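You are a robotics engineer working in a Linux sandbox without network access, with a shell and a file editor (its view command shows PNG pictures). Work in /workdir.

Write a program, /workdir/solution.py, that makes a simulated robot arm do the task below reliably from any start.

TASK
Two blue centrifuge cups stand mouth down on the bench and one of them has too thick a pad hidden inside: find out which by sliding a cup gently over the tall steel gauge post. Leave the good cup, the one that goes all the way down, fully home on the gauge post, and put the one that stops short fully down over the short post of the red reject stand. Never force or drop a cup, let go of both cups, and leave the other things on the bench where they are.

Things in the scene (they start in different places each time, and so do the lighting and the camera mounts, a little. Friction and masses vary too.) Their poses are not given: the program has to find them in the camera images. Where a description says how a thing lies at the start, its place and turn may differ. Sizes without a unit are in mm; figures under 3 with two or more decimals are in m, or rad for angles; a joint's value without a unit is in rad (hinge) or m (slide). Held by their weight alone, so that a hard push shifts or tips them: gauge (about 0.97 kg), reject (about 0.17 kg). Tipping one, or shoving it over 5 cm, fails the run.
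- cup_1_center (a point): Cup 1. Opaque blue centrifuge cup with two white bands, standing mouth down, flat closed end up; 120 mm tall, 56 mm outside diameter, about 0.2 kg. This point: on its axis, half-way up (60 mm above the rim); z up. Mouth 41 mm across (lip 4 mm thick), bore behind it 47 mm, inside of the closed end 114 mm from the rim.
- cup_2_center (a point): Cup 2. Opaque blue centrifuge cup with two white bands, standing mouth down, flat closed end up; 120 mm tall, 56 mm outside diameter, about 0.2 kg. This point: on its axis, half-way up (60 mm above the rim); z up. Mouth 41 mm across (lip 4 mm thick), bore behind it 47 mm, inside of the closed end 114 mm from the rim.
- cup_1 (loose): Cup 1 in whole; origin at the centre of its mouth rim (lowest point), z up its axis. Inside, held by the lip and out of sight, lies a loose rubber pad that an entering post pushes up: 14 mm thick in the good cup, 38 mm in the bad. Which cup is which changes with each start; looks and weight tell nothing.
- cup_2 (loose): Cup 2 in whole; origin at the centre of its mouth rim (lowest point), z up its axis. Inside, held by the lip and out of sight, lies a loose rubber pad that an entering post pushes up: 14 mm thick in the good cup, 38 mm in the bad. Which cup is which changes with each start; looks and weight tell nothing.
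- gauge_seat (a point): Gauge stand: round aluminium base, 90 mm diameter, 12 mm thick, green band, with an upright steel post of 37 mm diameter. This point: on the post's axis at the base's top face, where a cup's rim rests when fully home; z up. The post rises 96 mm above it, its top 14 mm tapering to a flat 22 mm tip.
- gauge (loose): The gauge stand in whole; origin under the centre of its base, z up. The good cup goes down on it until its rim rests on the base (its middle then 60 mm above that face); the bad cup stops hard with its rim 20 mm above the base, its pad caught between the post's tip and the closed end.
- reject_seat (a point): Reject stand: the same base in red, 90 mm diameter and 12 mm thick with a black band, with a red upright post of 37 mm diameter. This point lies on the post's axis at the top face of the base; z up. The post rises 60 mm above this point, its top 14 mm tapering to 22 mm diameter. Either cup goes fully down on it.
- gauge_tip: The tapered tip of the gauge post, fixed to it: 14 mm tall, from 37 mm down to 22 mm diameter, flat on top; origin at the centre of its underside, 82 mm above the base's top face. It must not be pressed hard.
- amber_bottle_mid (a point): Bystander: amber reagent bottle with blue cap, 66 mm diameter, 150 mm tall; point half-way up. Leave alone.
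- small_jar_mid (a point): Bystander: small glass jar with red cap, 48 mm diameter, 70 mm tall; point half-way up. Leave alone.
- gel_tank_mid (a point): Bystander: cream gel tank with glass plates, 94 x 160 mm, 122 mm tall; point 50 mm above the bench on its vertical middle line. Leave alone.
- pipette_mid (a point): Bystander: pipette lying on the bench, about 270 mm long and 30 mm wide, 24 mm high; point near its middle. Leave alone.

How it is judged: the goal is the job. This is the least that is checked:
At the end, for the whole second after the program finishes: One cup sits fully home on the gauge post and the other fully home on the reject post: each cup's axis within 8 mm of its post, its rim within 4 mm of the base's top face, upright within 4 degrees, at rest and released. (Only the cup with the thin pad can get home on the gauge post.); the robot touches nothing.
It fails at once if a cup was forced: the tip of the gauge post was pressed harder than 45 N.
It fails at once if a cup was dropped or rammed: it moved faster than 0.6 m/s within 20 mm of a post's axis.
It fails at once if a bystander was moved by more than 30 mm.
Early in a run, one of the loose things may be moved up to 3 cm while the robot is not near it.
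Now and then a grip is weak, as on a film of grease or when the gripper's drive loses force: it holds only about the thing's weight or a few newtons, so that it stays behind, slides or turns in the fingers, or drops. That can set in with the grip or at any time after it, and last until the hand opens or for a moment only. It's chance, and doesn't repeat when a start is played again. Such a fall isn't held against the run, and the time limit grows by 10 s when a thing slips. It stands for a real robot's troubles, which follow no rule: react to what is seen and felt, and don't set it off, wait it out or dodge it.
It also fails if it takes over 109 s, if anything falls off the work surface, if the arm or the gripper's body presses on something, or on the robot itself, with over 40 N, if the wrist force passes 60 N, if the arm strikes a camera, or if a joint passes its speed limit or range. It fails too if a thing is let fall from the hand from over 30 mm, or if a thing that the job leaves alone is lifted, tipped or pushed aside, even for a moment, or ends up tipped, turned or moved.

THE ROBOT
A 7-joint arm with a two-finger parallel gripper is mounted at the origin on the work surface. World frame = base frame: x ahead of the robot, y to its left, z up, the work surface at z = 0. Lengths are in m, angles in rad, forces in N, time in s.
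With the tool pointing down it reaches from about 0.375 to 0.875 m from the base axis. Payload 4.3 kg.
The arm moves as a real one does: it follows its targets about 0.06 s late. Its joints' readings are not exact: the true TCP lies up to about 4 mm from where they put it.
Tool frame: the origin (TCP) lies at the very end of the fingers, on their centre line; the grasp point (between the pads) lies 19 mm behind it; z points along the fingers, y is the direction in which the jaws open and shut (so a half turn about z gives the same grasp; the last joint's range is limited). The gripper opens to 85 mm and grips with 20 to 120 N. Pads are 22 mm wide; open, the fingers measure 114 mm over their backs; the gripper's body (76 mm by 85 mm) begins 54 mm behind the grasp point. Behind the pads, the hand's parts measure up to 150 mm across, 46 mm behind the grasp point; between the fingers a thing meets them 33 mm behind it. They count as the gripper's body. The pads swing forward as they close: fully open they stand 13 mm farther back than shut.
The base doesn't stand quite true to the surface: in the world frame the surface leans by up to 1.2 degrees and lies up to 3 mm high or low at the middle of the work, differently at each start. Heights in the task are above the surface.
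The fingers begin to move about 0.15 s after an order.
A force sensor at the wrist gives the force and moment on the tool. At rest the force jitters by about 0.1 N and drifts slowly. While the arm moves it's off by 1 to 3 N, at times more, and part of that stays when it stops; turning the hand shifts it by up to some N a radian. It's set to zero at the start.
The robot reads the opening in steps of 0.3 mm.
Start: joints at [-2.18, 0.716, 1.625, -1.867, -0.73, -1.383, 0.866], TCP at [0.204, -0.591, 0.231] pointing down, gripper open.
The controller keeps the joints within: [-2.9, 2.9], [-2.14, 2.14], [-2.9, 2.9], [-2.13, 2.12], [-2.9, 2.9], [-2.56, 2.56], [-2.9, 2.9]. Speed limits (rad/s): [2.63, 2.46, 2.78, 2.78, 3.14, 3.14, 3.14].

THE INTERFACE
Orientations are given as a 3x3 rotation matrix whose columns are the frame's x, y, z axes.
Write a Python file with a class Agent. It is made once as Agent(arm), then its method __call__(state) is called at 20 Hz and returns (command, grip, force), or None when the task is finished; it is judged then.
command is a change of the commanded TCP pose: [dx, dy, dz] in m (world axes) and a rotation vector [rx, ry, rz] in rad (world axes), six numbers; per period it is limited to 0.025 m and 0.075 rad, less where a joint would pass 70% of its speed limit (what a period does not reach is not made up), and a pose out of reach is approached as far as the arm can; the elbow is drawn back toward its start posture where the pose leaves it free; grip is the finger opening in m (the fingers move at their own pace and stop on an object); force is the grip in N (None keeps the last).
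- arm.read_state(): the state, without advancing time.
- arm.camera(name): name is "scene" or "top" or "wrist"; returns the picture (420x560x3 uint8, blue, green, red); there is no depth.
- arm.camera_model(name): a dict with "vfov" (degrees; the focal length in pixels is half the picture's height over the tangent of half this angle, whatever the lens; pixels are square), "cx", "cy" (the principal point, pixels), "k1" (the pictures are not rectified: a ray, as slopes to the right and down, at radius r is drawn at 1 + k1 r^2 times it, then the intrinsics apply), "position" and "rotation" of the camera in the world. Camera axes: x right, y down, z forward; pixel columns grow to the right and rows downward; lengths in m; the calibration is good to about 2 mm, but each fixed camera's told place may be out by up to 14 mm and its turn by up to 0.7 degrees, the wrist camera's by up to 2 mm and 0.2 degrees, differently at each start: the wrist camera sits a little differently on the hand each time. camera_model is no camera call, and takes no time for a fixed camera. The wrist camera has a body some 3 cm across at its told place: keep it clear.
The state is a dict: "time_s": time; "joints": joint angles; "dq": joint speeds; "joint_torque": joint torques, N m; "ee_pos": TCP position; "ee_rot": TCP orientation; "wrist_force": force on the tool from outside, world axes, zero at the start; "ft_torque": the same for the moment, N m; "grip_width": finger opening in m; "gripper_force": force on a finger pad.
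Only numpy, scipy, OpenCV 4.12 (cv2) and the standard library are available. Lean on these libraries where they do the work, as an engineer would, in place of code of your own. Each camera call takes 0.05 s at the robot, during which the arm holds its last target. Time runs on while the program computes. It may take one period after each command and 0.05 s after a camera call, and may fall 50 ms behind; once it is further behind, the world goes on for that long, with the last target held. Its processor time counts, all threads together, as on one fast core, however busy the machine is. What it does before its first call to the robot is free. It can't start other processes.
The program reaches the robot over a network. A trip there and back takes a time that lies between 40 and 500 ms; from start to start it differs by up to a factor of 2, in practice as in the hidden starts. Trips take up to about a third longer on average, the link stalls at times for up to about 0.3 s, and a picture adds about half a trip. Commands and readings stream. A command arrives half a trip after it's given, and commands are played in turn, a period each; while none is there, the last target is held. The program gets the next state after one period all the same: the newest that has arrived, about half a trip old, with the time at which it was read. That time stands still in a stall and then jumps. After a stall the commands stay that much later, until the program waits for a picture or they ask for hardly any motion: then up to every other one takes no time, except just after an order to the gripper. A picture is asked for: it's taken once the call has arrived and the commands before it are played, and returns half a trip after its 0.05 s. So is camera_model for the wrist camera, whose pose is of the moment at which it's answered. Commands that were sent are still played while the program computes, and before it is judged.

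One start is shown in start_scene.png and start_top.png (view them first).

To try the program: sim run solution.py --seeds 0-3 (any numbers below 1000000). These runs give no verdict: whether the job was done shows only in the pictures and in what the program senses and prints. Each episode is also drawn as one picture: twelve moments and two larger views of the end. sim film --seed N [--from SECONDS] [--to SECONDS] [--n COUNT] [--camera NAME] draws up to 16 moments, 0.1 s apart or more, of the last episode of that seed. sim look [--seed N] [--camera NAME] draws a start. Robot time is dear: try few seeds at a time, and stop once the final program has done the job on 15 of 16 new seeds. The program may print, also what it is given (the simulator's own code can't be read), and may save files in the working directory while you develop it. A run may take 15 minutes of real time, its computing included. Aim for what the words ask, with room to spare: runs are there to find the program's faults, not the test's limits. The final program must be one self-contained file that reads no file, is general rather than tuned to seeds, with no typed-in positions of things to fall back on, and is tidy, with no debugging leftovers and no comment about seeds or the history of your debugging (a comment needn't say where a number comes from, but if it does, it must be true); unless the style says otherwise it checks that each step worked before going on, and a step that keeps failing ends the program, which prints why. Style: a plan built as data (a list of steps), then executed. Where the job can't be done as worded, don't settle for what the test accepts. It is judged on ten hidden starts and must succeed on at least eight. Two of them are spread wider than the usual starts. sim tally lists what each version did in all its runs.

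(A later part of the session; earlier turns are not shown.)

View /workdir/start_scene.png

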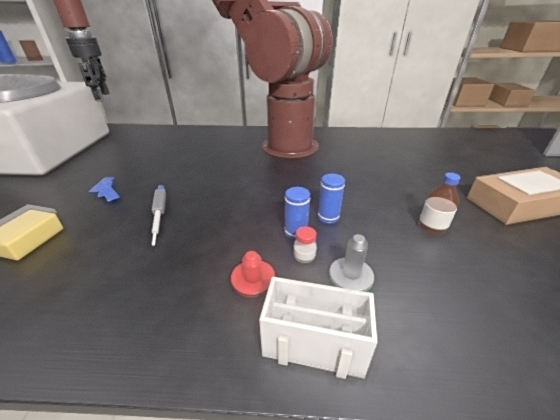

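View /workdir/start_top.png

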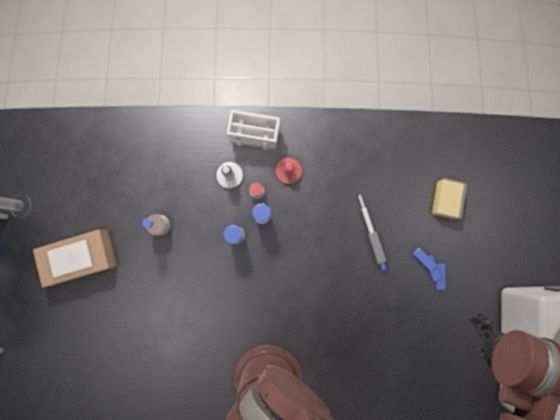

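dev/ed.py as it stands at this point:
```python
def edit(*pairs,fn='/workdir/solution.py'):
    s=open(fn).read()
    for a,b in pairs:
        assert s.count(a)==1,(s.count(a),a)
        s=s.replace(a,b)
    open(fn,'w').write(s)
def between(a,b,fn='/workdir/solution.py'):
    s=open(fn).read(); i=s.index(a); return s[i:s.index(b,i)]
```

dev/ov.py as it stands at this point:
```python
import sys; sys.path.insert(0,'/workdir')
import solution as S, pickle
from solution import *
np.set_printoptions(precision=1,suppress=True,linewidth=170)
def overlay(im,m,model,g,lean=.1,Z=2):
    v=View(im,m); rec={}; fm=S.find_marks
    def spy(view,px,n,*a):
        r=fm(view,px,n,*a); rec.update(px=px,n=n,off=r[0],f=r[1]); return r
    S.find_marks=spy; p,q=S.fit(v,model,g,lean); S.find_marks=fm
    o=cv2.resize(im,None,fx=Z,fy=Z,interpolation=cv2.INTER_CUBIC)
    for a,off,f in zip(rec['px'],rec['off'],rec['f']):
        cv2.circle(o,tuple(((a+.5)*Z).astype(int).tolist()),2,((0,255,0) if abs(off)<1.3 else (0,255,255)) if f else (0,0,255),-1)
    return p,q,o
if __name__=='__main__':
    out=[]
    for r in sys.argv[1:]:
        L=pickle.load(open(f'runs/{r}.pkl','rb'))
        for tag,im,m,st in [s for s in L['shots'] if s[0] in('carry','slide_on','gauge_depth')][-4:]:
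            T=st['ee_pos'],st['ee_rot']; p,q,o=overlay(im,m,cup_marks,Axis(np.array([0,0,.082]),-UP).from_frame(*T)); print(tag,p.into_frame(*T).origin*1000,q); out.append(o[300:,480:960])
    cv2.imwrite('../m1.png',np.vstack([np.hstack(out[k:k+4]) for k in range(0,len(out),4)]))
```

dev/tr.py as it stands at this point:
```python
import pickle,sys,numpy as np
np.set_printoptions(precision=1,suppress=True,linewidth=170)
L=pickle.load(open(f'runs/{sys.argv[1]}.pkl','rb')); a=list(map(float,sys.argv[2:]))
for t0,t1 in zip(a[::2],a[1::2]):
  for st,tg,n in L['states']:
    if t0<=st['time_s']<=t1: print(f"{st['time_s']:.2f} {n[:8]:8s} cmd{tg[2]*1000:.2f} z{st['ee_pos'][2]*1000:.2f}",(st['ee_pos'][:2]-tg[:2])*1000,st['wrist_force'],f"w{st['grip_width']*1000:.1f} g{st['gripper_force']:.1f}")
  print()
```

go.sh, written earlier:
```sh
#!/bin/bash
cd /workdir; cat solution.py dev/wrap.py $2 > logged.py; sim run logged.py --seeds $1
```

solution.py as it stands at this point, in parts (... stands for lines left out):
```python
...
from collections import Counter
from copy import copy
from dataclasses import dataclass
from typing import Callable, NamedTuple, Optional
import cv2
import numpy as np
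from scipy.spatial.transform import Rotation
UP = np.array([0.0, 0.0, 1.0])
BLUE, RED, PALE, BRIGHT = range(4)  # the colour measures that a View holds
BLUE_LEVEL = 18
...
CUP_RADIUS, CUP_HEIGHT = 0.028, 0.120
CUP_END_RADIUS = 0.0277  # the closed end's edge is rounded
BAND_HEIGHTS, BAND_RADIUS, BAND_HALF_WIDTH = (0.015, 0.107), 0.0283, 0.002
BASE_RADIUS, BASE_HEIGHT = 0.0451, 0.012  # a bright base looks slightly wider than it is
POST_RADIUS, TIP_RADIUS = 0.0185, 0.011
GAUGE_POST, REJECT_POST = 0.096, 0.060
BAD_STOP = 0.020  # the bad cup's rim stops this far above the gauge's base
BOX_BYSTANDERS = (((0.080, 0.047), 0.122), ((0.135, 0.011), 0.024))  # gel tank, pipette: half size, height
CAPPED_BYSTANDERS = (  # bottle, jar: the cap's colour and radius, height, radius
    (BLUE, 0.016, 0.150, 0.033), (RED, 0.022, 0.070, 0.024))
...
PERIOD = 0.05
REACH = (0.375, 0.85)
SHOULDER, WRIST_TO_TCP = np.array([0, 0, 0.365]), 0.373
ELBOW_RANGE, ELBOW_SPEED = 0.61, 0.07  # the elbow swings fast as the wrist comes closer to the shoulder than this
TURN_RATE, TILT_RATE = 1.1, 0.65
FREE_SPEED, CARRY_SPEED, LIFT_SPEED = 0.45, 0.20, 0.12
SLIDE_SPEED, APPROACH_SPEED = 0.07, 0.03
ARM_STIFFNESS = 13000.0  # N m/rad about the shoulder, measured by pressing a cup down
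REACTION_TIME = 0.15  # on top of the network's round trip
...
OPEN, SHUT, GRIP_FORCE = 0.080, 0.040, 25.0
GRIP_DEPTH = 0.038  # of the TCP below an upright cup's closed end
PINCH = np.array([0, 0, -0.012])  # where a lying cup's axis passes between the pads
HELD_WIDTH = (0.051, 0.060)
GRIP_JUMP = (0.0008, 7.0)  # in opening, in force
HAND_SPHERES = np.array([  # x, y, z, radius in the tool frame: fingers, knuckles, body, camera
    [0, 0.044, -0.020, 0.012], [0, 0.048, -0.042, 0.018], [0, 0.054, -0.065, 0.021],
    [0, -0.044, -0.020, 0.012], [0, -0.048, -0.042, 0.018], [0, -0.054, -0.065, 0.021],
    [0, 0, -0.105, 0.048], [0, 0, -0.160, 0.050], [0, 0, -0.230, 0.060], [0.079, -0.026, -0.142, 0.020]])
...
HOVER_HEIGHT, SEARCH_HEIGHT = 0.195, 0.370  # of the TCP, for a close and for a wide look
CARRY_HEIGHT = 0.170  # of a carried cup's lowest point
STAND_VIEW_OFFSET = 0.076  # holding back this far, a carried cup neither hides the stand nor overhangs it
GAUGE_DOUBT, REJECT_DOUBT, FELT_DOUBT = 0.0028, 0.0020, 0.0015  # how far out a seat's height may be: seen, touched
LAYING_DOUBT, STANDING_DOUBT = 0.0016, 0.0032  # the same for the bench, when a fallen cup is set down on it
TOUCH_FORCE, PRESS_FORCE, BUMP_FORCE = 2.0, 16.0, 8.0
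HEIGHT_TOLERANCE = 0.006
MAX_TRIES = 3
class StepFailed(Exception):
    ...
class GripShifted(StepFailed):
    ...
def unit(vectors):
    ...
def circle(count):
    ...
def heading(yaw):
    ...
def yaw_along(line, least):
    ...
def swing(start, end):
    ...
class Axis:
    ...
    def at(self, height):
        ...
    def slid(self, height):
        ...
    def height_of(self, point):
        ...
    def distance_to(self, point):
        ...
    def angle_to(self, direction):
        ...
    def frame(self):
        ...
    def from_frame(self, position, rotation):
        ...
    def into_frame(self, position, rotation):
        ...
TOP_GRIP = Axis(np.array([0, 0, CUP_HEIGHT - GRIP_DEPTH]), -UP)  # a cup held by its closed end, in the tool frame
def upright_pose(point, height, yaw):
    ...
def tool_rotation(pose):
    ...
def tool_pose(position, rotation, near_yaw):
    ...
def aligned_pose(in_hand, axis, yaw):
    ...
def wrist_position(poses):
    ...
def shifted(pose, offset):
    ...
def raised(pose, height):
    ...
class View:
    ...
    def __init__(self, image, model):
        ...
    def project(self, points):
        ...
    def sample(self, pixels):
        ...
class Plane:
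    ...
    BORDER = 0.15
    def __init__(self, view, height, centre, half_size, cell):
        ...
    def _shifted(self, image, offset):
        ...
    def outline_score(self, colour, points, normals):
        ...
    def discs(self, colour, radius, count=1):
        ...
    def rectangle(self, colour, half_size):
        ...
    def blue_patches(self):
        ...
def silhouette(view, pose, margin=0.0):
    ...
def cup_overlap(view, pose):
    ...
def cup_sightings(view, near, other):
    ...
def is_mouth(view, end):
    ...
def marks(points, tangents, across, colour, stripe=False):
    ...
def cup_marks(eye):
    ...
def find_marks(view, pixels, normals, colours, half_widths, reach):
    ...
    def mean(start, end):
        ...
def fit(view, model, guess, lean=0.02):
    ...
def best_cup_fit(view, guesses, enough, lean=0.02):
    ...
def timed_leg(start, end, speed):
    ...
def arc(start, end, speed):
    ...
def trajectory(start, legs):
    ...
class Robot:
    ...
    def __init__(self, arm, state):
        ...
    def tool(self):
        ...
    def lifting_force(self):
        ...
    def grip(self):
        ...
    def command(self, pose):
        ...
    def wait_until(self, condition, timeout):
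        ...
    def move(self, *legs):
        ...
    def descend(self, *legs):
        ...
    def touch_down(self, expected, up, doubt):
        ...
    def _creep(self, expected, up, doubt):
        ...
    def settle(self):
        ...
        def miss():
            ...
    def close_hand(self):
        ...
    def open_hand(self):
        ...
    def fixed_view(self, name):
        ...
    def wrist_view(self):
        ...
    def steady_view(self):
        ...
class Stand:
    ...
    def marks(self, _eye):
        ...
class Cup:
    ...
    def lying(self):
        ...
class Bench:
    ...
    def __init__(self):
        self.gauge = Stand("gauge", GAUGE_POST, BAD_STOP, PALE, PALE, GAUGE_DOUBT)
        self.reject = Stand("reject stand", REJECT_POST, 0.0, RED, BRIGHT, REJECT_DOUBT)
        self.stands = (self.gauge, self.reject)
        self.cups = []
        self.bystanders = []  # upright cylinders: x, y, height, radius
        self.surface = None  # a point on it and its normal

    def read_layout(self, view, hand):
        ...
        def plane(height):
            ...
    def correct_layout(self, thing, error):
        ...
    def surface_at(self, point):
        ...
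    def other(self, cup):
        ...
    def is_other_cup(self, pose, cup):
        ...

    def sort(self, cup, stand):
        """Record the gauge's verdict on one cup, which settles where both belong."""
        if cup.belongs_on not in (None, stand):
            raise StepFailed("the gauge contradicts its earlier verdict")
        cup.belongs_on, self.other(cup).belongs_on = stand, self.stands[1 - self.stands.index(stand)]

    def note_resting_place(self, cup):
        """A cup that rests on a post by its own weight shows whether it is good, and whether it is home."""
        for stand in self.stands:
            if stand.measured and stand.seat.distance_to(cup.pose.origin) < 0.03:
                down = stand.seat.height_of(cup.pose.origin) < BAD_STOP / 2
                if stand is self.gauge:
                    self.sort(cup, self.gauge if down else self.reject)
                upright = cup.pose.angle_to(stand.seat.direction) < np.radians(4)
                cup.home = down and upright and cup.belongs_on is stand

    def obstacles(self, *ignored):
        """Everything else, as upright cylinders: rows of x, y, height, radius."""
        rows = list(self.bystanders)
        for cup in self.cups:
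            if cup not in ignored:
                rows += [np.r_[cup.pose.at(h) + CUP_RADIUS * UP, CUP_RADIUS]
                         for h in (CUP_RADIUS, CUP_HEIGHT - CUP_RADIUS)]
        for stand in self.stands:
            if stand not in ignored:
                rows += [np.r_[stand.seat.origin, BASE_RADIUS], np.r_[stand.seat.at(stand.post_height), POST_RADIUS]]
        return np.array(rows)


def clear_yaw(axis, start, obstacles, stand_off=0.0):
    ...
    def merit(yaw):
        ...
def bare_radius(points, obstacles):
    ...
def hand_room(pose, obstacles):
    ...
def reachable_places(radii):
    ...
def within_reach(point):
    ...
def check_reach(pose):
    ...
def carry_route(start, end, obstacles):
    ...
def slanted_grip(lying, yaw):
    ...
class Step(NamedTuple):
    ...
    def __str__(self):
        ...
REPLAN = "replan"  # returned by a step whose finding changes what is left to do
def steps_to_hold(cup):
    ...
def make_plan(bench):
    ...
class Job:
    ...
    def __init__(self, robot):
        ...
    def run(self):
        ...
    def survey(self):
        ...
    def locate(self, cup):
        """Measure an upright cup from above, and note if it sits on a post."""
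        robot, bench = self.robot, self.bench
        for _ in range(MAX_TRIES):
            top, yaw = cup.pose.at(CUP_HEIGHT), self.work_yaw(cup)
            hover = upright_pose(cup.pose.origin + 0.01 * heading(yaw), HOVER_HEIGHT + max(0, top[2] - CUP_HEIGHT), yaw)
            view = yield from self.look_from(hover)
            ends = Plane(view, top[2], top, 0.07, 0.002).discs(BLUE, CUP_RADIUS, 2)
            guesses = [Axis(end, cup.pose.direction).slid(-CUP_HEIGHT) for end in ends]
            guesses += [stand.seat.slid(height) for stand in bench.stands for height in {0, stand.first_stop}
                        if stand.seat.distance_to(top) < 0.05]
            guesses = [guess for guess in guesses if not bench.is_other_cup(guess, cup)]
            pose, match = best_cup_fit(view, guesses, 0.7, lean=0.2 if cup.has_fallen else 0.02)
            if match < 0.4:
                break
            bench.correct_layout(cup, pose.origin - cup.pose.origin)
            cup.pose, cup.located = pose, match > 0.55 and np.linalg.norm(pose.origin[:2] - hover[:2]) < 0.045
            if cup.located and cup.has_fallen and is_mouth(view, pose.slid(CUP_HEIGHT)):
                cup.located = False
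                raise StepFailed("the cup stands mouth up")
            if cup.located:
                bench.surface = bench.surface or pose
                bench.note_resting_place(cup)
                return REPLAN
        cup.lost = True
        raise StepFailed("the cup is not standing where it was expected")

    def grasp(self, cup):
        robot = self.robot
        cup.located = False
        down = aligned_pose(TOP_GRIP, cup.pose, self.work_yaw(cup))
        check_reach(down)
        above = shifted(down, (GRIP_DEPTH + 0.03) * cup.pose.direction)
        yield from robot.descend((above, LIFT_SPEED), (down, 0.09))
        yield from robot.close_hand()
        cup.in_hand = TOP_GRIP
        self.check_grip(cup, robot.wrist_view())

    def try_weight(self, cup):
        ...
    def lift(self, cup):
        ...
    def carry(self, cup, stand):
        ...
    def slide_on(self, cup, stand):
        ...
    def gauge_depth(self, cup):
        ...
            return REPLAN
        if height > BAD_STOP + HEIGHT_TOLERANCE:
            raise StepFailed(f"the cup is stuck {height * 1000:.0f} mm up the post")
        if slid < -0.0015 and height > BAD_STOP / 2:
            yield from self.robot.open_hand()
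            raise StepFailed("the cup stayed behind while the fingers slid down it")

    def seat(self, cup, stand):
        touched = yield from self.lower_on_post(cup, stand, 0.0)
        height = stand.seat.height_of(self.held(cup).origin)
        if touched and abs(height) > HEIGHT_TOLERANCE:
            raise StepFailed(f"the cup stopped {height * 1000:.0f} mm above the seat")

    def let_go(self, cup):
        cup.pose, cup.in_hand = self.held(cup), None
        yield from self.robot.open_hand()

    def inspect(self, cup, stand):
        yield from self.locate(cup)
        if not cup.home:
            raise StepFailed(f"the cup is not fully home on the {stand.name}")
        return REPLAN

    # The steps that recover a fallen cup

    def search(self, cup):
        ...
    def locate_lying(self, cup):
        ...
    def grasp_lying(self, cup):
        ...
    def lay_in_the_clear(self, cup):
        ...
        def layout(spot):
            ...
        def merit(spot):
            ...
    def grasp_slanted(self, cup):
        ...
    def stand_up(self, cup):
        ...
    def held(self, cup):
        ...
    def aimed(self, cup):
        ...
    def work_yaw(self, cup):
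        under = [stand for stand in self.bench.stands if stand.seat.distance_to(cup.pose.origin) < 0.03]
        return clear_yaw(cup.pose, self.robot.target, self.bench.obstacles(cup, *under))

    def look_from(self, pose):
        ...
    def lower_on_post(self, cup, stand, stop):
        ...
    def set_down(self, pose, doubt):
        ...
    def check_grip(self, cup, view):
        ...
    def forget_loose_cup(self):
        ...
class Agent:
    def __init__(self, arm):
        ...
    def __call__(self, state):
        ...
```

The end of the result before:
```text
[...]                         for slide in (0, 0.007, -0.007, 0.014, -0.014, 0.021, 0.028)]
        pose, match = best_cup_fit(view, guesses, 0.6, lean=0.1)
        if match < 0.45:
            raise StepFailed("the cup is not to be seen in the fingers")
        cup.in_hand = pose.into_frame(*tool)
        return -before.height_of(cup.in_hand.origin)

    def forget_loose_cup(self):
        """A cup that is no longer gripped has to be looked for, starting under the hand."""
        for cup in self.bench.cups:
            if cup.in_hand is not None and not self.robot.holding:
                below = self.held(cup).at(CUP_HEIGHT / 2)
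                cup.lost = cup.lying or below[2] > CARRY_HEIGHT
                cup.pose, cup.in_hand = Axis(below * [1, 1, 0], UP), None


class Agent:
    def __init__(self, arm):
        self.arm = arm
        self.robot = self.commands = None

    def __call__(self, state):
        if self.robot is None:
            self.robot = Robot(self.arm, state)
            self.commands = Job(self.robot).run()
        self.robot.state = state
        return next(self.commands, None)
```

```bash
cd /workdir/dev; python3 - <<'E'
from ed import *
edit(
("                bench.surface = bench.surface or pose\n",""),
("        self.surface = None  # a point on it and its normal","        self.surface = Axis(np.zeros(3), UP)  # a point on it and its normal"),
(between("    def note_resting_place","    def obstacles("),
'''    def stand_under(self, cup):
        return next((stand for stand in self.stands if stand.seat.distance_to(cup.pose.origin) < 0.03), None)

    def note_resting_place(self, cup):
        """A cup at rest on a post shows whether it is good and home; on the bench, how the surface lies."""
        stand = self.stand_under(cup)
        if stand is None and not cup.has_fallen:
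            self.surface = cup.pose
        elif stand is not None and stand.measured:
            down = stand.seat.height_of(cup.pose.origin) < BAD_STOP / 2
            if stand is self.gauge:
                self.sort(cup, self.gauge if down else self.reject)
            upright = cup.pose.angle_to(stand.seat.direction) < np.radians(4)
            cup.home = down and upright and cup.belongs_on is stand

'''),
('''        under = [stand for stand in self.bench.stands if stand.seat.distance_to(cup.pose.origin) < 0.03]
        return clear_yaw(cup.pose, self.robot.target, self.bench.obstacles(cup, *under))
''','''        return clear_yaw(cup.pose, self.robot.target, self.bench.obstacles(cup, self.bench.stand_under(cup)))
'''),
("    def grasp(self, cup):\n",'    def grasp(self, cup):\n        """Grip a located cup by its closed end."""\n'),
("    def seat(self, cup, stand):\n",'    def seat(self, cup, stand):\n        """Lower the cup until its rim rests on the base."""\n'),
("    def inspect(self, cup, stand):\n",'    def inspect(self, cup, stand):\n        """Back away and see that the cup has stayed fully home."""\n'),
)
E
sed -n 318,560p ../solution.py
(cat inj.py; echo "PLANS=[('gauge_depth',1,6,2)]") > i1.py; ./go.sh 14 dev/i1.py| cut -c1-200
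(cat inj.py; echo "PLANS=[('carry',2,20,8)]") > i1.py; ./go.sh 15 dev/i1.py| cut -c1-200
```

```text

def find_marks(view, pixels, normals, colours, half_widths, reach):
    """Search `reach` pixels along each normal; return the offsets of the marks and which were found."""
    fine, flank = 4, 6  # samples per pixel; samples averaged on either side of a mark
    half = np.round(half_widths * fine).astype(int)[:, None]
    extent = reach * fine + half.max() + flank + 1
    lines = pixels[:, None] + ((np.arange(-extent, extent) + 0.5) / fine)[:, None] * normals[:, None]
    sideways = (normals[:, ::-1] * [1, -1])[:, None]
    samples = sum(view.sample(lines + k * sideways) for k in (-1.5, 0, 1.5)) / 3
    total = np.cumsum(samples[np.arange(len(pixels)), :, colours], axis=1)
    centres = np.arange(-reach * fine, reach * fine + 1)

    def mean(start, end):
        low, high = (np.take_along_axis(total, extent - 1 + centres + k, axis=1) for k in (start, end))
        return (high - low) / np.maximum(end - start, 1)

    before, middle, after = mean(-half - flank, -half), mean(-half, half), mean(half, half + flank)
    stripe = np.minimum(middle - (before + after) / 2, 2 * (middle - np.maximum(before, after)))
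    contrast = np.where(half > 0, stripe, before - after)
    best = contrast.argmax(axis=1)
    in_picture = ((pixels > 3) & (pixels < view.size - 4)).all(axis=1)
    return centres[best] / fine, in_picture & (contrast.max(axis=1) > 6) & (best > 0) & (best < len(centres) - 1)


def fit(view, model, guess, lean=0.02):
    """Refine a pose so that the model's marks fall on the picture's. Returns it and the share that match."""
    pose = guess
    prior = np.diag([1 / 0.03] * 3 + [1 / lean] * 2)
    for reach in (10, 5, 3, 2):
        frame = pose.frame()
        table = model(frame @ (view.position - pose.origin))
        arms, tangents, across = (table[:, k:k + 3] @ frame for k in (0, 3, 6))
        points = pose.origin + arms
        pixels = view.project(points)
        motions = (tangents, across, *np.eye(3), np.cross(frame[0], arms), np.cross(frame[1], arms))
        flows = np.array([(view.project(points + 1e-4 * motion) - pixels) / 1e-4 for motion in motions])
        normals = unit(flows[0] + 1e-9)[:, ::-1] * [1, -1]
        widths = (flows[1] * normals).sum(axis=1)
        normals[widths < 0] *= -1
        half_widths = table[:, 10] * np.clip(abs(widths), 0.75, 10)
        offsets, found = find_marks(view, pixels, normals, table[:, 9].astype(int), half_widths, reach)
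        jacobian = (flows[2:] * normals).sum(axis=2).T
        pull = prior @ np.r_[0, 0, 0, frame[:2] @ np.cross(pose.direction, guess.direction)]
        change = np.zeros(5)
        for scale in np.maximum(reach / np.array([1, 2, 3, 4, 4]), 0.7):
            weights = found / (1 + ((offsets - jacobian @ change) / scale) ** 2)
            change = np.linalg.lstsq(np.vstack([jacobian * weights[:, None], prior]),
                                     np.r_[offsets * weights, pull], rcond=None)[0]
        pose = Axis(pose.origin + change[:3], Rotation.from_rotvec(change[3:] @ frame[:2]).apply(pose.direction))
    matched = found & (abs(offsets - jacobian @ change) < 1.3)
    return pose, np.average(matched, weights=1 + 2 * table[:, 10])  # stripes stand up to glare better than edges


def best_cup_fit(view, guesses, enough, lean=0.02):
    """Fit a cup from each guess in turn until one matches well enough; otherwise return the best."""
    best = None, -1.0
    for guess in guesses:
        best = max(best, fit(view, cup_marks, guess, lean), key=lambda result: result[1])
        if best[1] >= enough:
            break
    return best


# ------------------------------------------------------------------ motion

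def timed_leg(start, end, speed):
    """Poses along one straight leg, and the time each takes."""
    poses = np.linspace(start, end, 21)
    steps = np.diff(poses, axis=0)
    reach = np.linalg.norm(wrist_position(poses) - SHOULDER, axis=1)
    times = np.max([np.linalg.norm(steps[:, :3], axis=1) / speed,
                    abs(steps[:, 3]) / TURN_RATE,
                    np.linalg.norm(steps[:, 4:], axis=1) / TILT_RATE,
                    -np.diff(reach) * (reach[1:] < ELBOW_RANGE) / ELBOW_SPEED], axis=0)
    return poses[1:], times + 1e-6


def arc(start, end, speed):
    """Legs that curve round the robot's base instead of cutting in toward it."""
    poses = np.linspace(start, end, 9)
    a, b = complex(*start[:2]), complex(*end[:2])
    places = np.linspace(abs(a), abs(b), 9) * np.exp(1j * (np.angle(a) + np.linspace(0, np.angle(b / a), 9)))
    poses[:, :2] = np.c_[places.real, places.imag]
    return [(pose, speed) for pose in poses[1:]]


def trajectory(start, legs):
    """One pose a period through the (pose, speed) legs, with starts, stops and corners smoothed."""
    poses, times = [start[None]], [[0.0]]
    for end, speed in legs:
        leg_poses, leg_times = timed_leg(poses[-1][-1], end, speed)
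        poses.append(leg_poses)
        times.append(leg_times)
    poses, times = np.vstack(poses), np.cumsum(np.concatenate(times))
    window = np.hanning(11)[1:-1]
    pad = (len(window) - 1) * PERIOD
    ticks = np.arange(PERIOD - pad, times[-1] + pad + PERIOD, PERIOD)
    return np.transpose([np.convolve(np.interp(ticks, times, values), window / window.sum(), "valid")
                         for values in poses.T])


class Robot:
    """The arm, hand and cameras. Motions are generators that yield one command a period."""

    def __init__(self, arm, state):
        self.arm, self.state = arm, state
        self.target = tool_pose(*self.tool, 0.0)
        self.opening = OPEN
        self.holding = False
        self.minding_grip = False
        self.grip_as_seen = self.grip  # at the last wrist picture
        self.unloaded = self.lifting_force  # at the last stop in free air
        self.round_trips = []
        self.wrist_model = arm.camera_model("wrist")
        position, rotation = self.tool
        self.camera_position = (self.wrist_model["position"] - position) @ rotation
        self.camera_rotation = rotation.T @ self.wrist_model["rotation"]

    @property
    def tool(self):
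        return np.array(self.state["ee_pos"]), np.array(self.state["ee_rot"])

    @property
    def lifting_force(self):
        return self.state["wrist_force"][2]

    @property
    def grip(self):
        return np.array([self.state["grip_width"], self.state["gripper_force"]])

    def command(self, pose):
        turn = Rotation.from_matrix(tool_rotation(pose) @ tool_rotation(self.target).T).as_rotvec()
        change, self.target = np.r_[pose[:3] - self.target[:3], turn], pose
        yield change, self.opening, GRIP_FORCE
        if self.holding and self.state["grip_width"] < HELD_WIDTH[0]:
            self.holding = False
            raise StepFailed("the cup slipped out of the fingers")
        if self.minding_grip and (abs(self.grip - self.grip_as_seen) > GRIP_JUMP).any():
            raise GripShifted("the grip shifted")

    def wait_until(self, condition, timeout):
        for _ in range(round(timeout / PERIOD)):
            yield from self.command(self.target)
            if condition():
                return True
        return False

    def move(self, *legs):
        for pose in trajectory(self.target, legs):
            yield from self.command(pose)

    def descend(self, *legs):
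        """Move, but back off and fail if the hand or its cup runs into something."""
        for pose in trajectory(self.target, legs):
            yield from self.command(pose)
            if self.lifting_force - self.unloaded > BUMP_FORCE:
                yield from self.command(raised(self.target, min(self.tool[0][2] + 0.002, self.target[2] + 0.02)))
                raise StepFailed("ran into something on the way down")

    def touch_down(self, expected, up, doubt):
        """Go down to a pose where a stop is expected, and a little past. Returns whether one was felt.

        A light push counts only if it is felt again at a second try.
        """
        yield from self.descend((shifted(expected, 2 * doubt * up), APPROACH_SPEED))
        for _ in range(2):
            push = yield from self._creep(expected, up, doubt)
            if push == 0 or push > 2 * TOUCH_FORCE:
                break
        return push > 0

    def _creep(self, expected, up, doubt):
        """Creep to two doubts below the expected stop, or ease off at a touch and return its peak force.

        Within one doubt of it, the speed lets no more than PRESS_FORCE build up before the arm can react.
        """
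        delay = np.median(self.round_trips) + REACTION_TIME
        speed = PRESS_FORCE * (expected[:2] @ expected[:2]) / ARM_STIFFNESS / delay
        height, poses = (self.target - expected)[:3] @ up, []
        while height > -2 * doubt:
            height -= PERIOD * speed * max(1, abs(height) / doubt) ** 2
            poses.append(shifted(expected, height * up))
        forces, stamp, in_flight = [self.lifting_force], None, round(delay / PERIOD)
        poses += poses[-1:] * in_flight
        while poses:
            fresh, stamp = self.state["time_s"] != stamp, self.state["time_s"]
            yield from self.command(poses.pop(0) if fresh else self.target)
            unloaded = np.median(forces)
            forces.append(self.lifting_force)
            if forces[-1] - unloaded > TOUCH_FORCE:
                eased = raised(self.target, self.tool[0][2] + 0.0012)
                for _ in range(in_flight):
                    yield from self.command(eased)
                    forces.append(self.lifting_force)
                return max(forces[-in_flight - 1:]) - unloaded
        return 0

    def settle(self):
        """Wait for the arm to arrive. If it stays well short, take where it is as the target."""
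        def miss():
            return np.linalg.norm(self.tool[0] - self.target[:3])

        yield from self.wait_until(lambda: miss() < 0.0012 and np.abs(self.state["dq"]).max() < 0.02, 1.3)
        if miss() > 0.005 and np.abs(self.state["dq"]).max() < 0.02:
            self.target = tool_pose(*self.tool, self.target[3])

    def close_hand(self):
        self.opening = SHUT
        yield from self.wait_until(lambda: self.state["gripper_force"] > 0.6 * GRIP_FORCE
                                   and self.state["grip_width"] < HELD_WIDTH[1], 2.0)
        width, force = self.grip
        if not HELD_WIDTH[0] < width < HELD_WIDTH[1] or force < 0.6 * GRIP_FORCE:
            raise StepFailed(f"no firm grip on the cup ({width * 1000:.0f} mm, {force:.0f} N)")
        self.holding = True

    def open_hand(self):
        self.opening, self.holding = OPEN, False
        if not (yield from self.wait_until(lambda: self.state["grip_width"] > OPEN - 0.012, 2.5)):
            raise StepFailed("the hand did not open")

    def fixed_view(self, name):
        return View(self.arm.camera(name), self.arm.camera_model(name))

    def wrist_view(self):
        asked, self.grip_as_seen = self.state["time_s"], self.grip
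        image = self.arm.camera("wrist")
        self.state = self.arm.read_state()
        self.round_trips.append((self.state["time_s"] - asked - PERIOD) / 1.5)
        position, rotation = self.tool
        return View(image, dict(self.wrist_model, position=position + rotation @ self.camera_position,
                                rotation=rotation @ self.camera_rotation))

    def steady_view(self):
        """A wrist picture whose pose can be trusted, as the arm stood still while it was taken."""
        for _ in range(MAX_TRIES):
            yield from self.settle()
            before = self.tool[0]
            view = self.wrist_view()
            if np.linalg.norm(self.tool[0] - before) < 0.001:
                break
        self.unloaded = self.lifting_force
        return view

seed 14: stopped at 15.81 s: the force at the wrist passed 60 N (15.81 s, 0.29 s of it while the program computed)
  peaks (forces smoothed over 0.04 s; joint_speed as a share of its limit): {'wrist_N': 80.8, 'joint_speed': 0.3}
  printed:
      0.0 survey      Fz   0.0..  0.0 Fxy  0.0 | 
      0.2 locate      Fz  -1.5..  0.9 Fxy  3.2 | [594.4 -50.2  -1.4][-0.7  0.7]q0.96
    /workdir/dev/runs/1406759146.pkl
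      4.5 grasp       Fz  -1.3..  0.4 Fxy  0.9 | hand[-0.4 -0.4 82.4][-0.2  0.2]q0.86
      7.0 try_weight  Fz  -2.4.. 16.6 Fxy  3.7 | hand[-0.3 -0.2 85.1][-0.2  0.1]q0.86
      8.0 lift        Fz  -3.2.. -1.7 Fxy  1.1 | 
     10.2 carry       Fz  -2.7.. -1.0 Fxy  1.6 | hand[-0.4 -0.3 85.2][-0.3  0.1]q0.86 [ 562.4 -268.4   12. ][-0.6  0.7]q1.00
     12.0 slide_on    Fz  -3.0.. -1.2 Fxy  1.2 | hand[-0.4 -0.2 85.2][-0.2  0.1]q0.86
    INJECT at 15.2333
     14.9 gauge_depth Fz  -2.4.. -0.5 Fxy  1.8 | 
seed 14 drawn, picture: /workdir/pics/film_30_14.png
1 run
seed 15: ran (100.08 s, 0.54 s of it while the program computed)
  peaks (forces smoothed over 0.04 s; joint_speed as a share of its limit): {'wrist_N': 17.55, 'joint_speed': 0.59}
  printed:
      0.0 survey      Fz   0.0..  0.0 Fxy  0.0 | 
      0.1 locate      Fz  -1.3..  0.9 Fxy  2.3 | [ 460.8 -289.    -8.9][-0.1 -0.7]q0.96
      3.0 grasp       Fz  -0.7..  1.2 Fxy  1.8 | hand[ 0.1 -2.7 81.5][-0.2  0.2]q0.86
      5.5 try_weight  Fz  -2.5.. 18.8 Fxy  3.2 | hand[ 0.1 -2.7 81.5][-0.2  0.2]q0.86
    /workdir/dev/runs/1451720167.pkl
      6.4 lift        Fz  -2.8.. -1.1 Fxy  1.4 | 
      8.6 carry       Fz  -3.1.. -0.7 Fxy  1.9 | hand[ 0.4 -2.7 81.3][-0.4  0.2]q0.86 [596.5 123.7   8.6][-0.1 -0.8]q0.97
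     12.1 slide_on    Fz  -2.8.. -0.9 Fxy  1.6 | hand[ 0.5 -2.9 81.2][-0.4  0.3]q0.71
     14.7 gauge_depth Fz  -1.9.. -0.7 Fxy  1.1 | PUSH=0.0 err=-5.4 hand[ 0.6 -3.  81.3][-0.4  0.3]q0.76
     22.2 seat        Fz  -2.0..  9.8 Fxy  2.6 | PUSH=11.4 err=1.8
     25.1 let_go      Fz  -1.3..  9.8 Fxy  2.6 | 
     25.5 locate      Fz  -0.4..  1.3 Fxy  1.1 | [596.6 121.1   9.8][-0.2 -0.6]q0.75
     25.5 inspect     Fz  -0.4..  1.3 Fxy  1.1 | [596.6 121.1   9.8][-0.2 -0.6]q0.75
     28.2 locate      Fz  -1.0..  1.1 Fxy  1.9 | [607.7  40.6  -2. ][-0.2 -0.2]q0.92
     30.0 grasp       Fz  -0.0..  1.2 Fxy  1.2 | hand[ 0.4 -2.4 82.9][-0.3 -0. ]q0.73
     32.4 try_weight  Fz  -2.2.. 11.8 Fxy  3.0 | hand[ 0.6 -2.5 82.8][-0.4 -0. ]q0.70
     33.3 lift        Fz  -2.4.. -0.8 Fxy  1.2 | 
    INJECT at 36.5
     35.5 carry       Fz  -2.2..  1.1 Fxy  1.3 | 
    At 37.3 s carry(second cup, reject stand) failed: the cup slipped out of the fingers. Planning again.
     37.3 search      Fz  -0.9..  3.2 Fxy  2.7 | [ 667.6 -184.8   16. ][-50.2  27.5]q0.67 [ 667.8 -184.7   16.2][-50.3  27.4]q0.67 [ 667.6 -184.9   16.4][-50.2  27.6]q0.66 [ 570.  -132.8  -26.4][ 31. 
     40.0 locate_lying Fz  -2.0..  2.1 Fxy  2.4 | [ 666.9 -183.2   17.9][-50.2  27.6]q0.99 mouth=False [ 562.4 -125.8   21.2][ 50.3 -27.5]q0.90
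     42.8 grasp_lying Fz  -0.5..  1.6 Fxy  2.2 | 
     56.7 let_go      Fz  -1.8..  0.6 Fxy  0.6 | 
     46.4 lay_in_the_clear Fz  -3.7.. 21.8 Fxy  4.4 | 
     57.1 grasp_slanted Fz  -0.4..  1.3 Fxy  1.3 | 
     60.4 stand_up    Fz  -2.5..  6.6 Fxy  1.5 | hand[-68.1  -1.9  62.7][40.4 -0.4]q0.10 hand[-67.8  -3.   63.6][40.1 -0.6]q0.09 hand[-71.   -5.5  46.3][42.1  1.9]q0.06 hand[-65.5  -1.5  66.3][41.8 -0
     75.5 let_go      Fz  -0.0..  6.3 Fxy  1.5 | 
     75.9 locate      Fz  -0.8..  1.3 Fxy  1.3 | [ 448.4 -146.3   -6.2][-0.1 -0.6]q0.94 mouth=False
     79.8 grasp       Fz  -0.7..  1.3 Fxy  1.2 | hand[ 0.7 -2.5 82. ][-0.   0.1]q0.76
     82.2 try_weight  Fz  -2.3.. 16.8 Fxy  4.5 | hand[ 0.8 -2.6 82.1][-0.1  0.1]q0.78
     83.1 lift        Fz  -2.9.. -0.8 Fxy  1.1 | 
     85.3 carry       Fz  -2.5.. -0.9 Fxy  1.5 | hand[ 0.7 -2.5 82.5][-0.2  0.1]q0.83 [ 562.9 -258.8    3.2][-0.  -0.7]q0.98
     88.8 slide_on    Fz  -2.8.. -0.9 Fxy  1.3 | hand[ 0.7 -2.4 82.6][-0.2  0.1]q0.85
     91.8 seat        Fz  -2.0..  9.7 Fxy  2.4 | PUSH=11.0 err=1.8
     95.3 let_go      Fz  -1.5..  0.6 Fxy  0.5 | 
     95.8 locate      Fz  -0.7..  1.0 Fxy  1.4 | [ 562.9 -259.6    4.8][-0.1 -0.6]q0.98 mouth=False
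     95.8 inspect     Fz  -0.7..  1.0 Fxy  1.4 | [ 562.9 -259.6    4.8][-0.1 -0.6]q0.98 mouth=False
    Done: the good cup is home on the gauge and the bad cup on the reject stand.
seed 15 drawn, picture: /workdir/pics/film_31_15.png
1 run
```

```bash
cd /workdir/dev; cat > t9.py <<'E'
from ov import *
out=[]
for r in ('1451720167','310030706','9658065287'):
    L=pickle.load(open(f'runs/{r}.pkl','rb'))
    tag,im,m,st=[s for s in L['shots'] if s[0]=='stand_up'][0]; T=st['ee_pos'],st['ee_rot']; v=View(im,m)
    s=1 if r!='310030706' else -1
    g=Axis(PINCH,unit(np.array([s,0,-1.]))).slid(-.102); res=[]
    for dx in (0,.004,-.004):
      for dz in (0,.004,-.004):
        gg=Axis(g.origin+[dx,0,dz],g.direction).from_frame(*T); p,q=fit(v,cup_marks,gg,.1); h=p.into_frame(*T); res.append((q,dx,dz,h.origin*1000,h.at(.102)*1000))
    print(r,g.origin*1000); [print('  ',x) for x in res]
    b=max(res,key=lambda x:x[0]); out.append(overlay(im,m,cup_marks,Axis(g.origin+[b[1],0,b[2]],g.direction).from_frame(*T))[2][200:,380:1020])
cv2.imwrite('../m1.png',np.hstack(out))
E
python3 t9.py; python3 tr.py 1451720167 64 76 | awk 'NR%8==0'; cd ..; sim film --seed 14 --from 15.3 --to 15.8 --n 6 --camera wrist
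```

View /workdir/m1.png

```text
1451720167 [-72.1   0.   60.1]
   (np.float64(0.10465116279069768), 0, 0, array([-68.1,  -1.9,  62.7]), array([ 3.9, -2.6, -9.6]))
   (np.float64(0.08974358974358974), 0, 0.004, array([-64.3,   2.6,  66.5]), array([ 5. , -3.6, -8. ]))
   (np.float64(0.07017543859649122), 0, -0.004, array([-73.5,  -0.1,  57.9]), array([ -1.3,  -0.9, -14.1]))
   (np.float64(0.1), 0.004, 0, array([-61.5,   6.5,  65.5]), array([ 6.9, -3.9, -9.5]))
   (np.float64(0.10112359550561797), 0.004, 0.004, array([-71.2,   7.1,  55. ]), array([  6.5,  -2.5, -10.5]))
   (np.float64(0.176056338028169), 0.004, -0.004, array([-66.9,   1.7,  59.1]), array([  5.5,  -2. , -12.7]))
   (np.float64(0.08181818181818182), -0.004, 0, array([-77.7,  -2.6,  65. ]), array([-5.4, -1.5, -6.9]))
   (np.float64(0.0641025641025641), -0.004, 0.004, array([-71.4,   1.6,  67.4]), array([-0.2, -1.8, -5.6]))
   (np.float64(0.08148148148148149), -0.004, -0.004, array([-79.6,  -0.2,  64.3]), array([-7.5, -0.4, -7.8]))
310030706 [72.1  0.  60.1]
   (np.float64(0.6181818181818182), 0, 0, array([71.9, -1.7, 62.6]), array([  0.2,  -1.4, -10. ]))
   (np.float64(0.6181818181818182), 0, 0.004, array([71.9, -1.7, 62.6]), array([  0.2,  -1.4, -10. ]))
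   (np.float64(0.6181818181818182), 0, -0.004, array([71.9, -1.7, 62.6]), array([  0.2,  -1.4, -10. ]))
   (np.float64(0.6181818181818182), 0.004, 0, array([71.9, -1.7, 62.6]), array([  0.2,  -1.4, -10. ]))
   (np.float64(0.4489051094890511), 0.004, 0.004, array([71.5, -1.2, 63.6]), array([  3.1,  -2.9, -12.1]))
   (np.float64(0.6181818181818182), 0.004, -0.004, array([71.9, -1.7, 62.6]), array([  0.2,  -1.4, -10. ]))
   (np.float64(0.34545454545454546), -0.004, 0, array([72. , -1.6, 62.4]), array([-0.1, -1.4, -9.7]))
   (np.float64(0.6181818181818182), -0.004, 0.004, array([71.9, -1.7, 62.6]), array([  0.2,  -1.4, -10. ]))
   (np.float64(0.6181818181818182), -0.004, -0.004, array([71.9, -1.7, 62.6]), array([  0.2,  -1.4, -10. ]))
9658065287 [-72.1   0.   60.1]
   (np.float64(0.6054421768707483), 0, 0, array([-78.5,  -0.1,  53.3]), array([ -3.4,  -0.3, -15.7]))
   (np.float64(0.4251968503937008), 0, 0.004, array([-76.7,   0.8,  56.4]), array([ -3.5,  -0. , -14.6]))
   (np.float64(0.3933333333333333), 0, -0.004, array([-78.5,  -1. ,  53.7]), array([ -3.4,  -0.2, -15.3]))
   (np.float64(0.45454545454545453), 0.004, 0, array([-77.1,   0.7,  55.9]), array([ -3.5,  -0. , -14.7]))
   (np.float64(0.651685393258427), 0.004, 0.004, array([-77.1,   0.4,  55.9]), array([ -3.5,  -0.1, -14.8]))
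   (np.float64(0.46616541353383456), 0.004, -0.004, array([-77.2,  -0.3,  55.2]), array([ -3.4,  -0.2, -15.2]))
   (np.float64(0.47333333333333333), -0.004, 0, array([-78.4,  -1.1,  53.7]), array([ -3.4,  -0.3, -15.4]))
   (np.float64(0.5733333333333334), -0.004, 0.004, array([-78.7,  -0.3,  53. ]), array([ -3.3,  -0.4, -15.7]))
   (np.float64(0.4), -0.004, -0.004, array([-76.9,   0.5,  56. ]), array([ -3.5,  -0.1, -14.8]))
64.64 stand_up cmd111.47 z123.92 [ 0.2 11. ] [-0.6  0.4 -1.7] w52.9 g25.6
65.04 stand_up cmd108.65 z111.40 [ 1.6 -0.7] [-0.1 -0.5 -1.5] w52.9 g25.6
65.44 stand_up cmd98.19 z105.83 [ 0.7 -1. ] [-0.2  0.  -1.9] w52.9 g25.6
65.84 stand_up cmd96.50 z97.08 [0.1 0.2] [-0.1 -0.2 -1.6] w52.9 g25.6
66.24 stand_up cmd95.43 z96.70 [ 0.2 -0.4] [-0.3  0.1 -1.7] w52.9 g25.6
66.64 stand_up cmd94.69 z95.46 [ 0.1 -0.2] [-0.3 -0.1 -2.1] w52.9 g25.6
67.04 stand_up cmd94.15 z94.87 [ 0.1 -0.1] [-0.2 -0.1 -1.8] w52.9 g25.6
67.44 stand_up cmd93.74 z94.37 [ 0.1 -0.1] [-0.2 -0.2 -2. ] w52.9 g25.6
67.84 stand_up cmd93.36 z93.97 [ 0.1 -0.2] [-0.2 -0.  -1.8] w52.9 g25.6
68.24 stand_up cmd92.98 z93.59 [ 0.1 -0.2] [-0.2 -0.1 -1.7] w52.9 g25.6
68.64 stand_up cmd92.60 z93.22 [ 0.2 -0.2] [-0.4 -0.1 -1.8] w52.9 g25.6
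69.04 stand_up cmd92.21 z92.83 [ 0.1 -0.2] [-0.3 -0.2 -1.9] w52.9 g25.6
69.44 stand_up cmd91.83 z92.42 [ 0.1 -0.1] [-0.2 -0.1 -2.1] w52.9 g25.6
69.84 stand_up cmd91.45 z92.06 [ 0.1 -0.2] [-0.2 -0.3 -1.8] w52.9 g25.6
70.24 stand_up cmd91.07 z91.70 [ 0.2 -0.2] [-0.  -0.  -1.8] w52.9 g25.6
70.64 stand_up cmd90.69 z91.33 [ 0.2 -0.2] [-0.4 -0.2 -1.9] w52.9 g25.6
71.04 stand_up cmd90.31 z90.97 [ 0.2 -0.2] [-0.6 -0.3 -2.1] w52.9 g25.6
71.44 stand_up cmd89.93 z90.63 [ 0.2 -0.2] [-0.4  0.  -2. ] w52.9 g25.6
71.84 stand_up cmd89.54 z90.28 [ 0.3 -0.2] [-0.2 -0.3 -2. ] w52.9 g25.6
72.24 stand_up cmd89.16 z89.90 [ 0.3 -0.2] [-0.5 -0.  -2.1] w52.9 g25.6
72.64 stand_up cmd88.78 z89.59 [ 0.4 -0.2] [-0.2 -0.1 -1.8] w52.9 g25.6
73.04 stand_up cmd88.40 z89.00 [ 0.  -0.7] [-0.5  0.  -1.8] w52.9 g25.6
73.44 stand_up cmd88.02 z88.69 [ 0.2 -0. ] [-0.4  0.  -1.6] w52.9 g25.6
73.84 stand_up cmd87.64 z88.20 [ 0.  -0.3] [-0.5  0.  -1.8] w52.9 g25.6
74.24 stand_up cmd87.25 z87.86 [ 0.1 -0.3] [-0.4 -0.4 -2. ] w52.9 g25.6
74.64 stand_up cmd86.76 z87.50 [ 0.3 -0. ] [-0.2 -0.1 -2.3] w52.9 g25.6
75.04 stand_up cmd86.12 z86.98 [0.3 0. ] [-0.5 -0.1 -1.7] w52.9 g25.6
75.44 stand_up cmd87.85 z86.53 [ 0.1 -0.1] [1.2 0.9 6.3] w52.9 g25.5
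75.84 let_go   cmd87.85 z86.51 [ 0.1 -0.1] [-0.1 -0.1  0.6] w60.0 g0.0
picture: /workdir/pics/part_2_14.png
```

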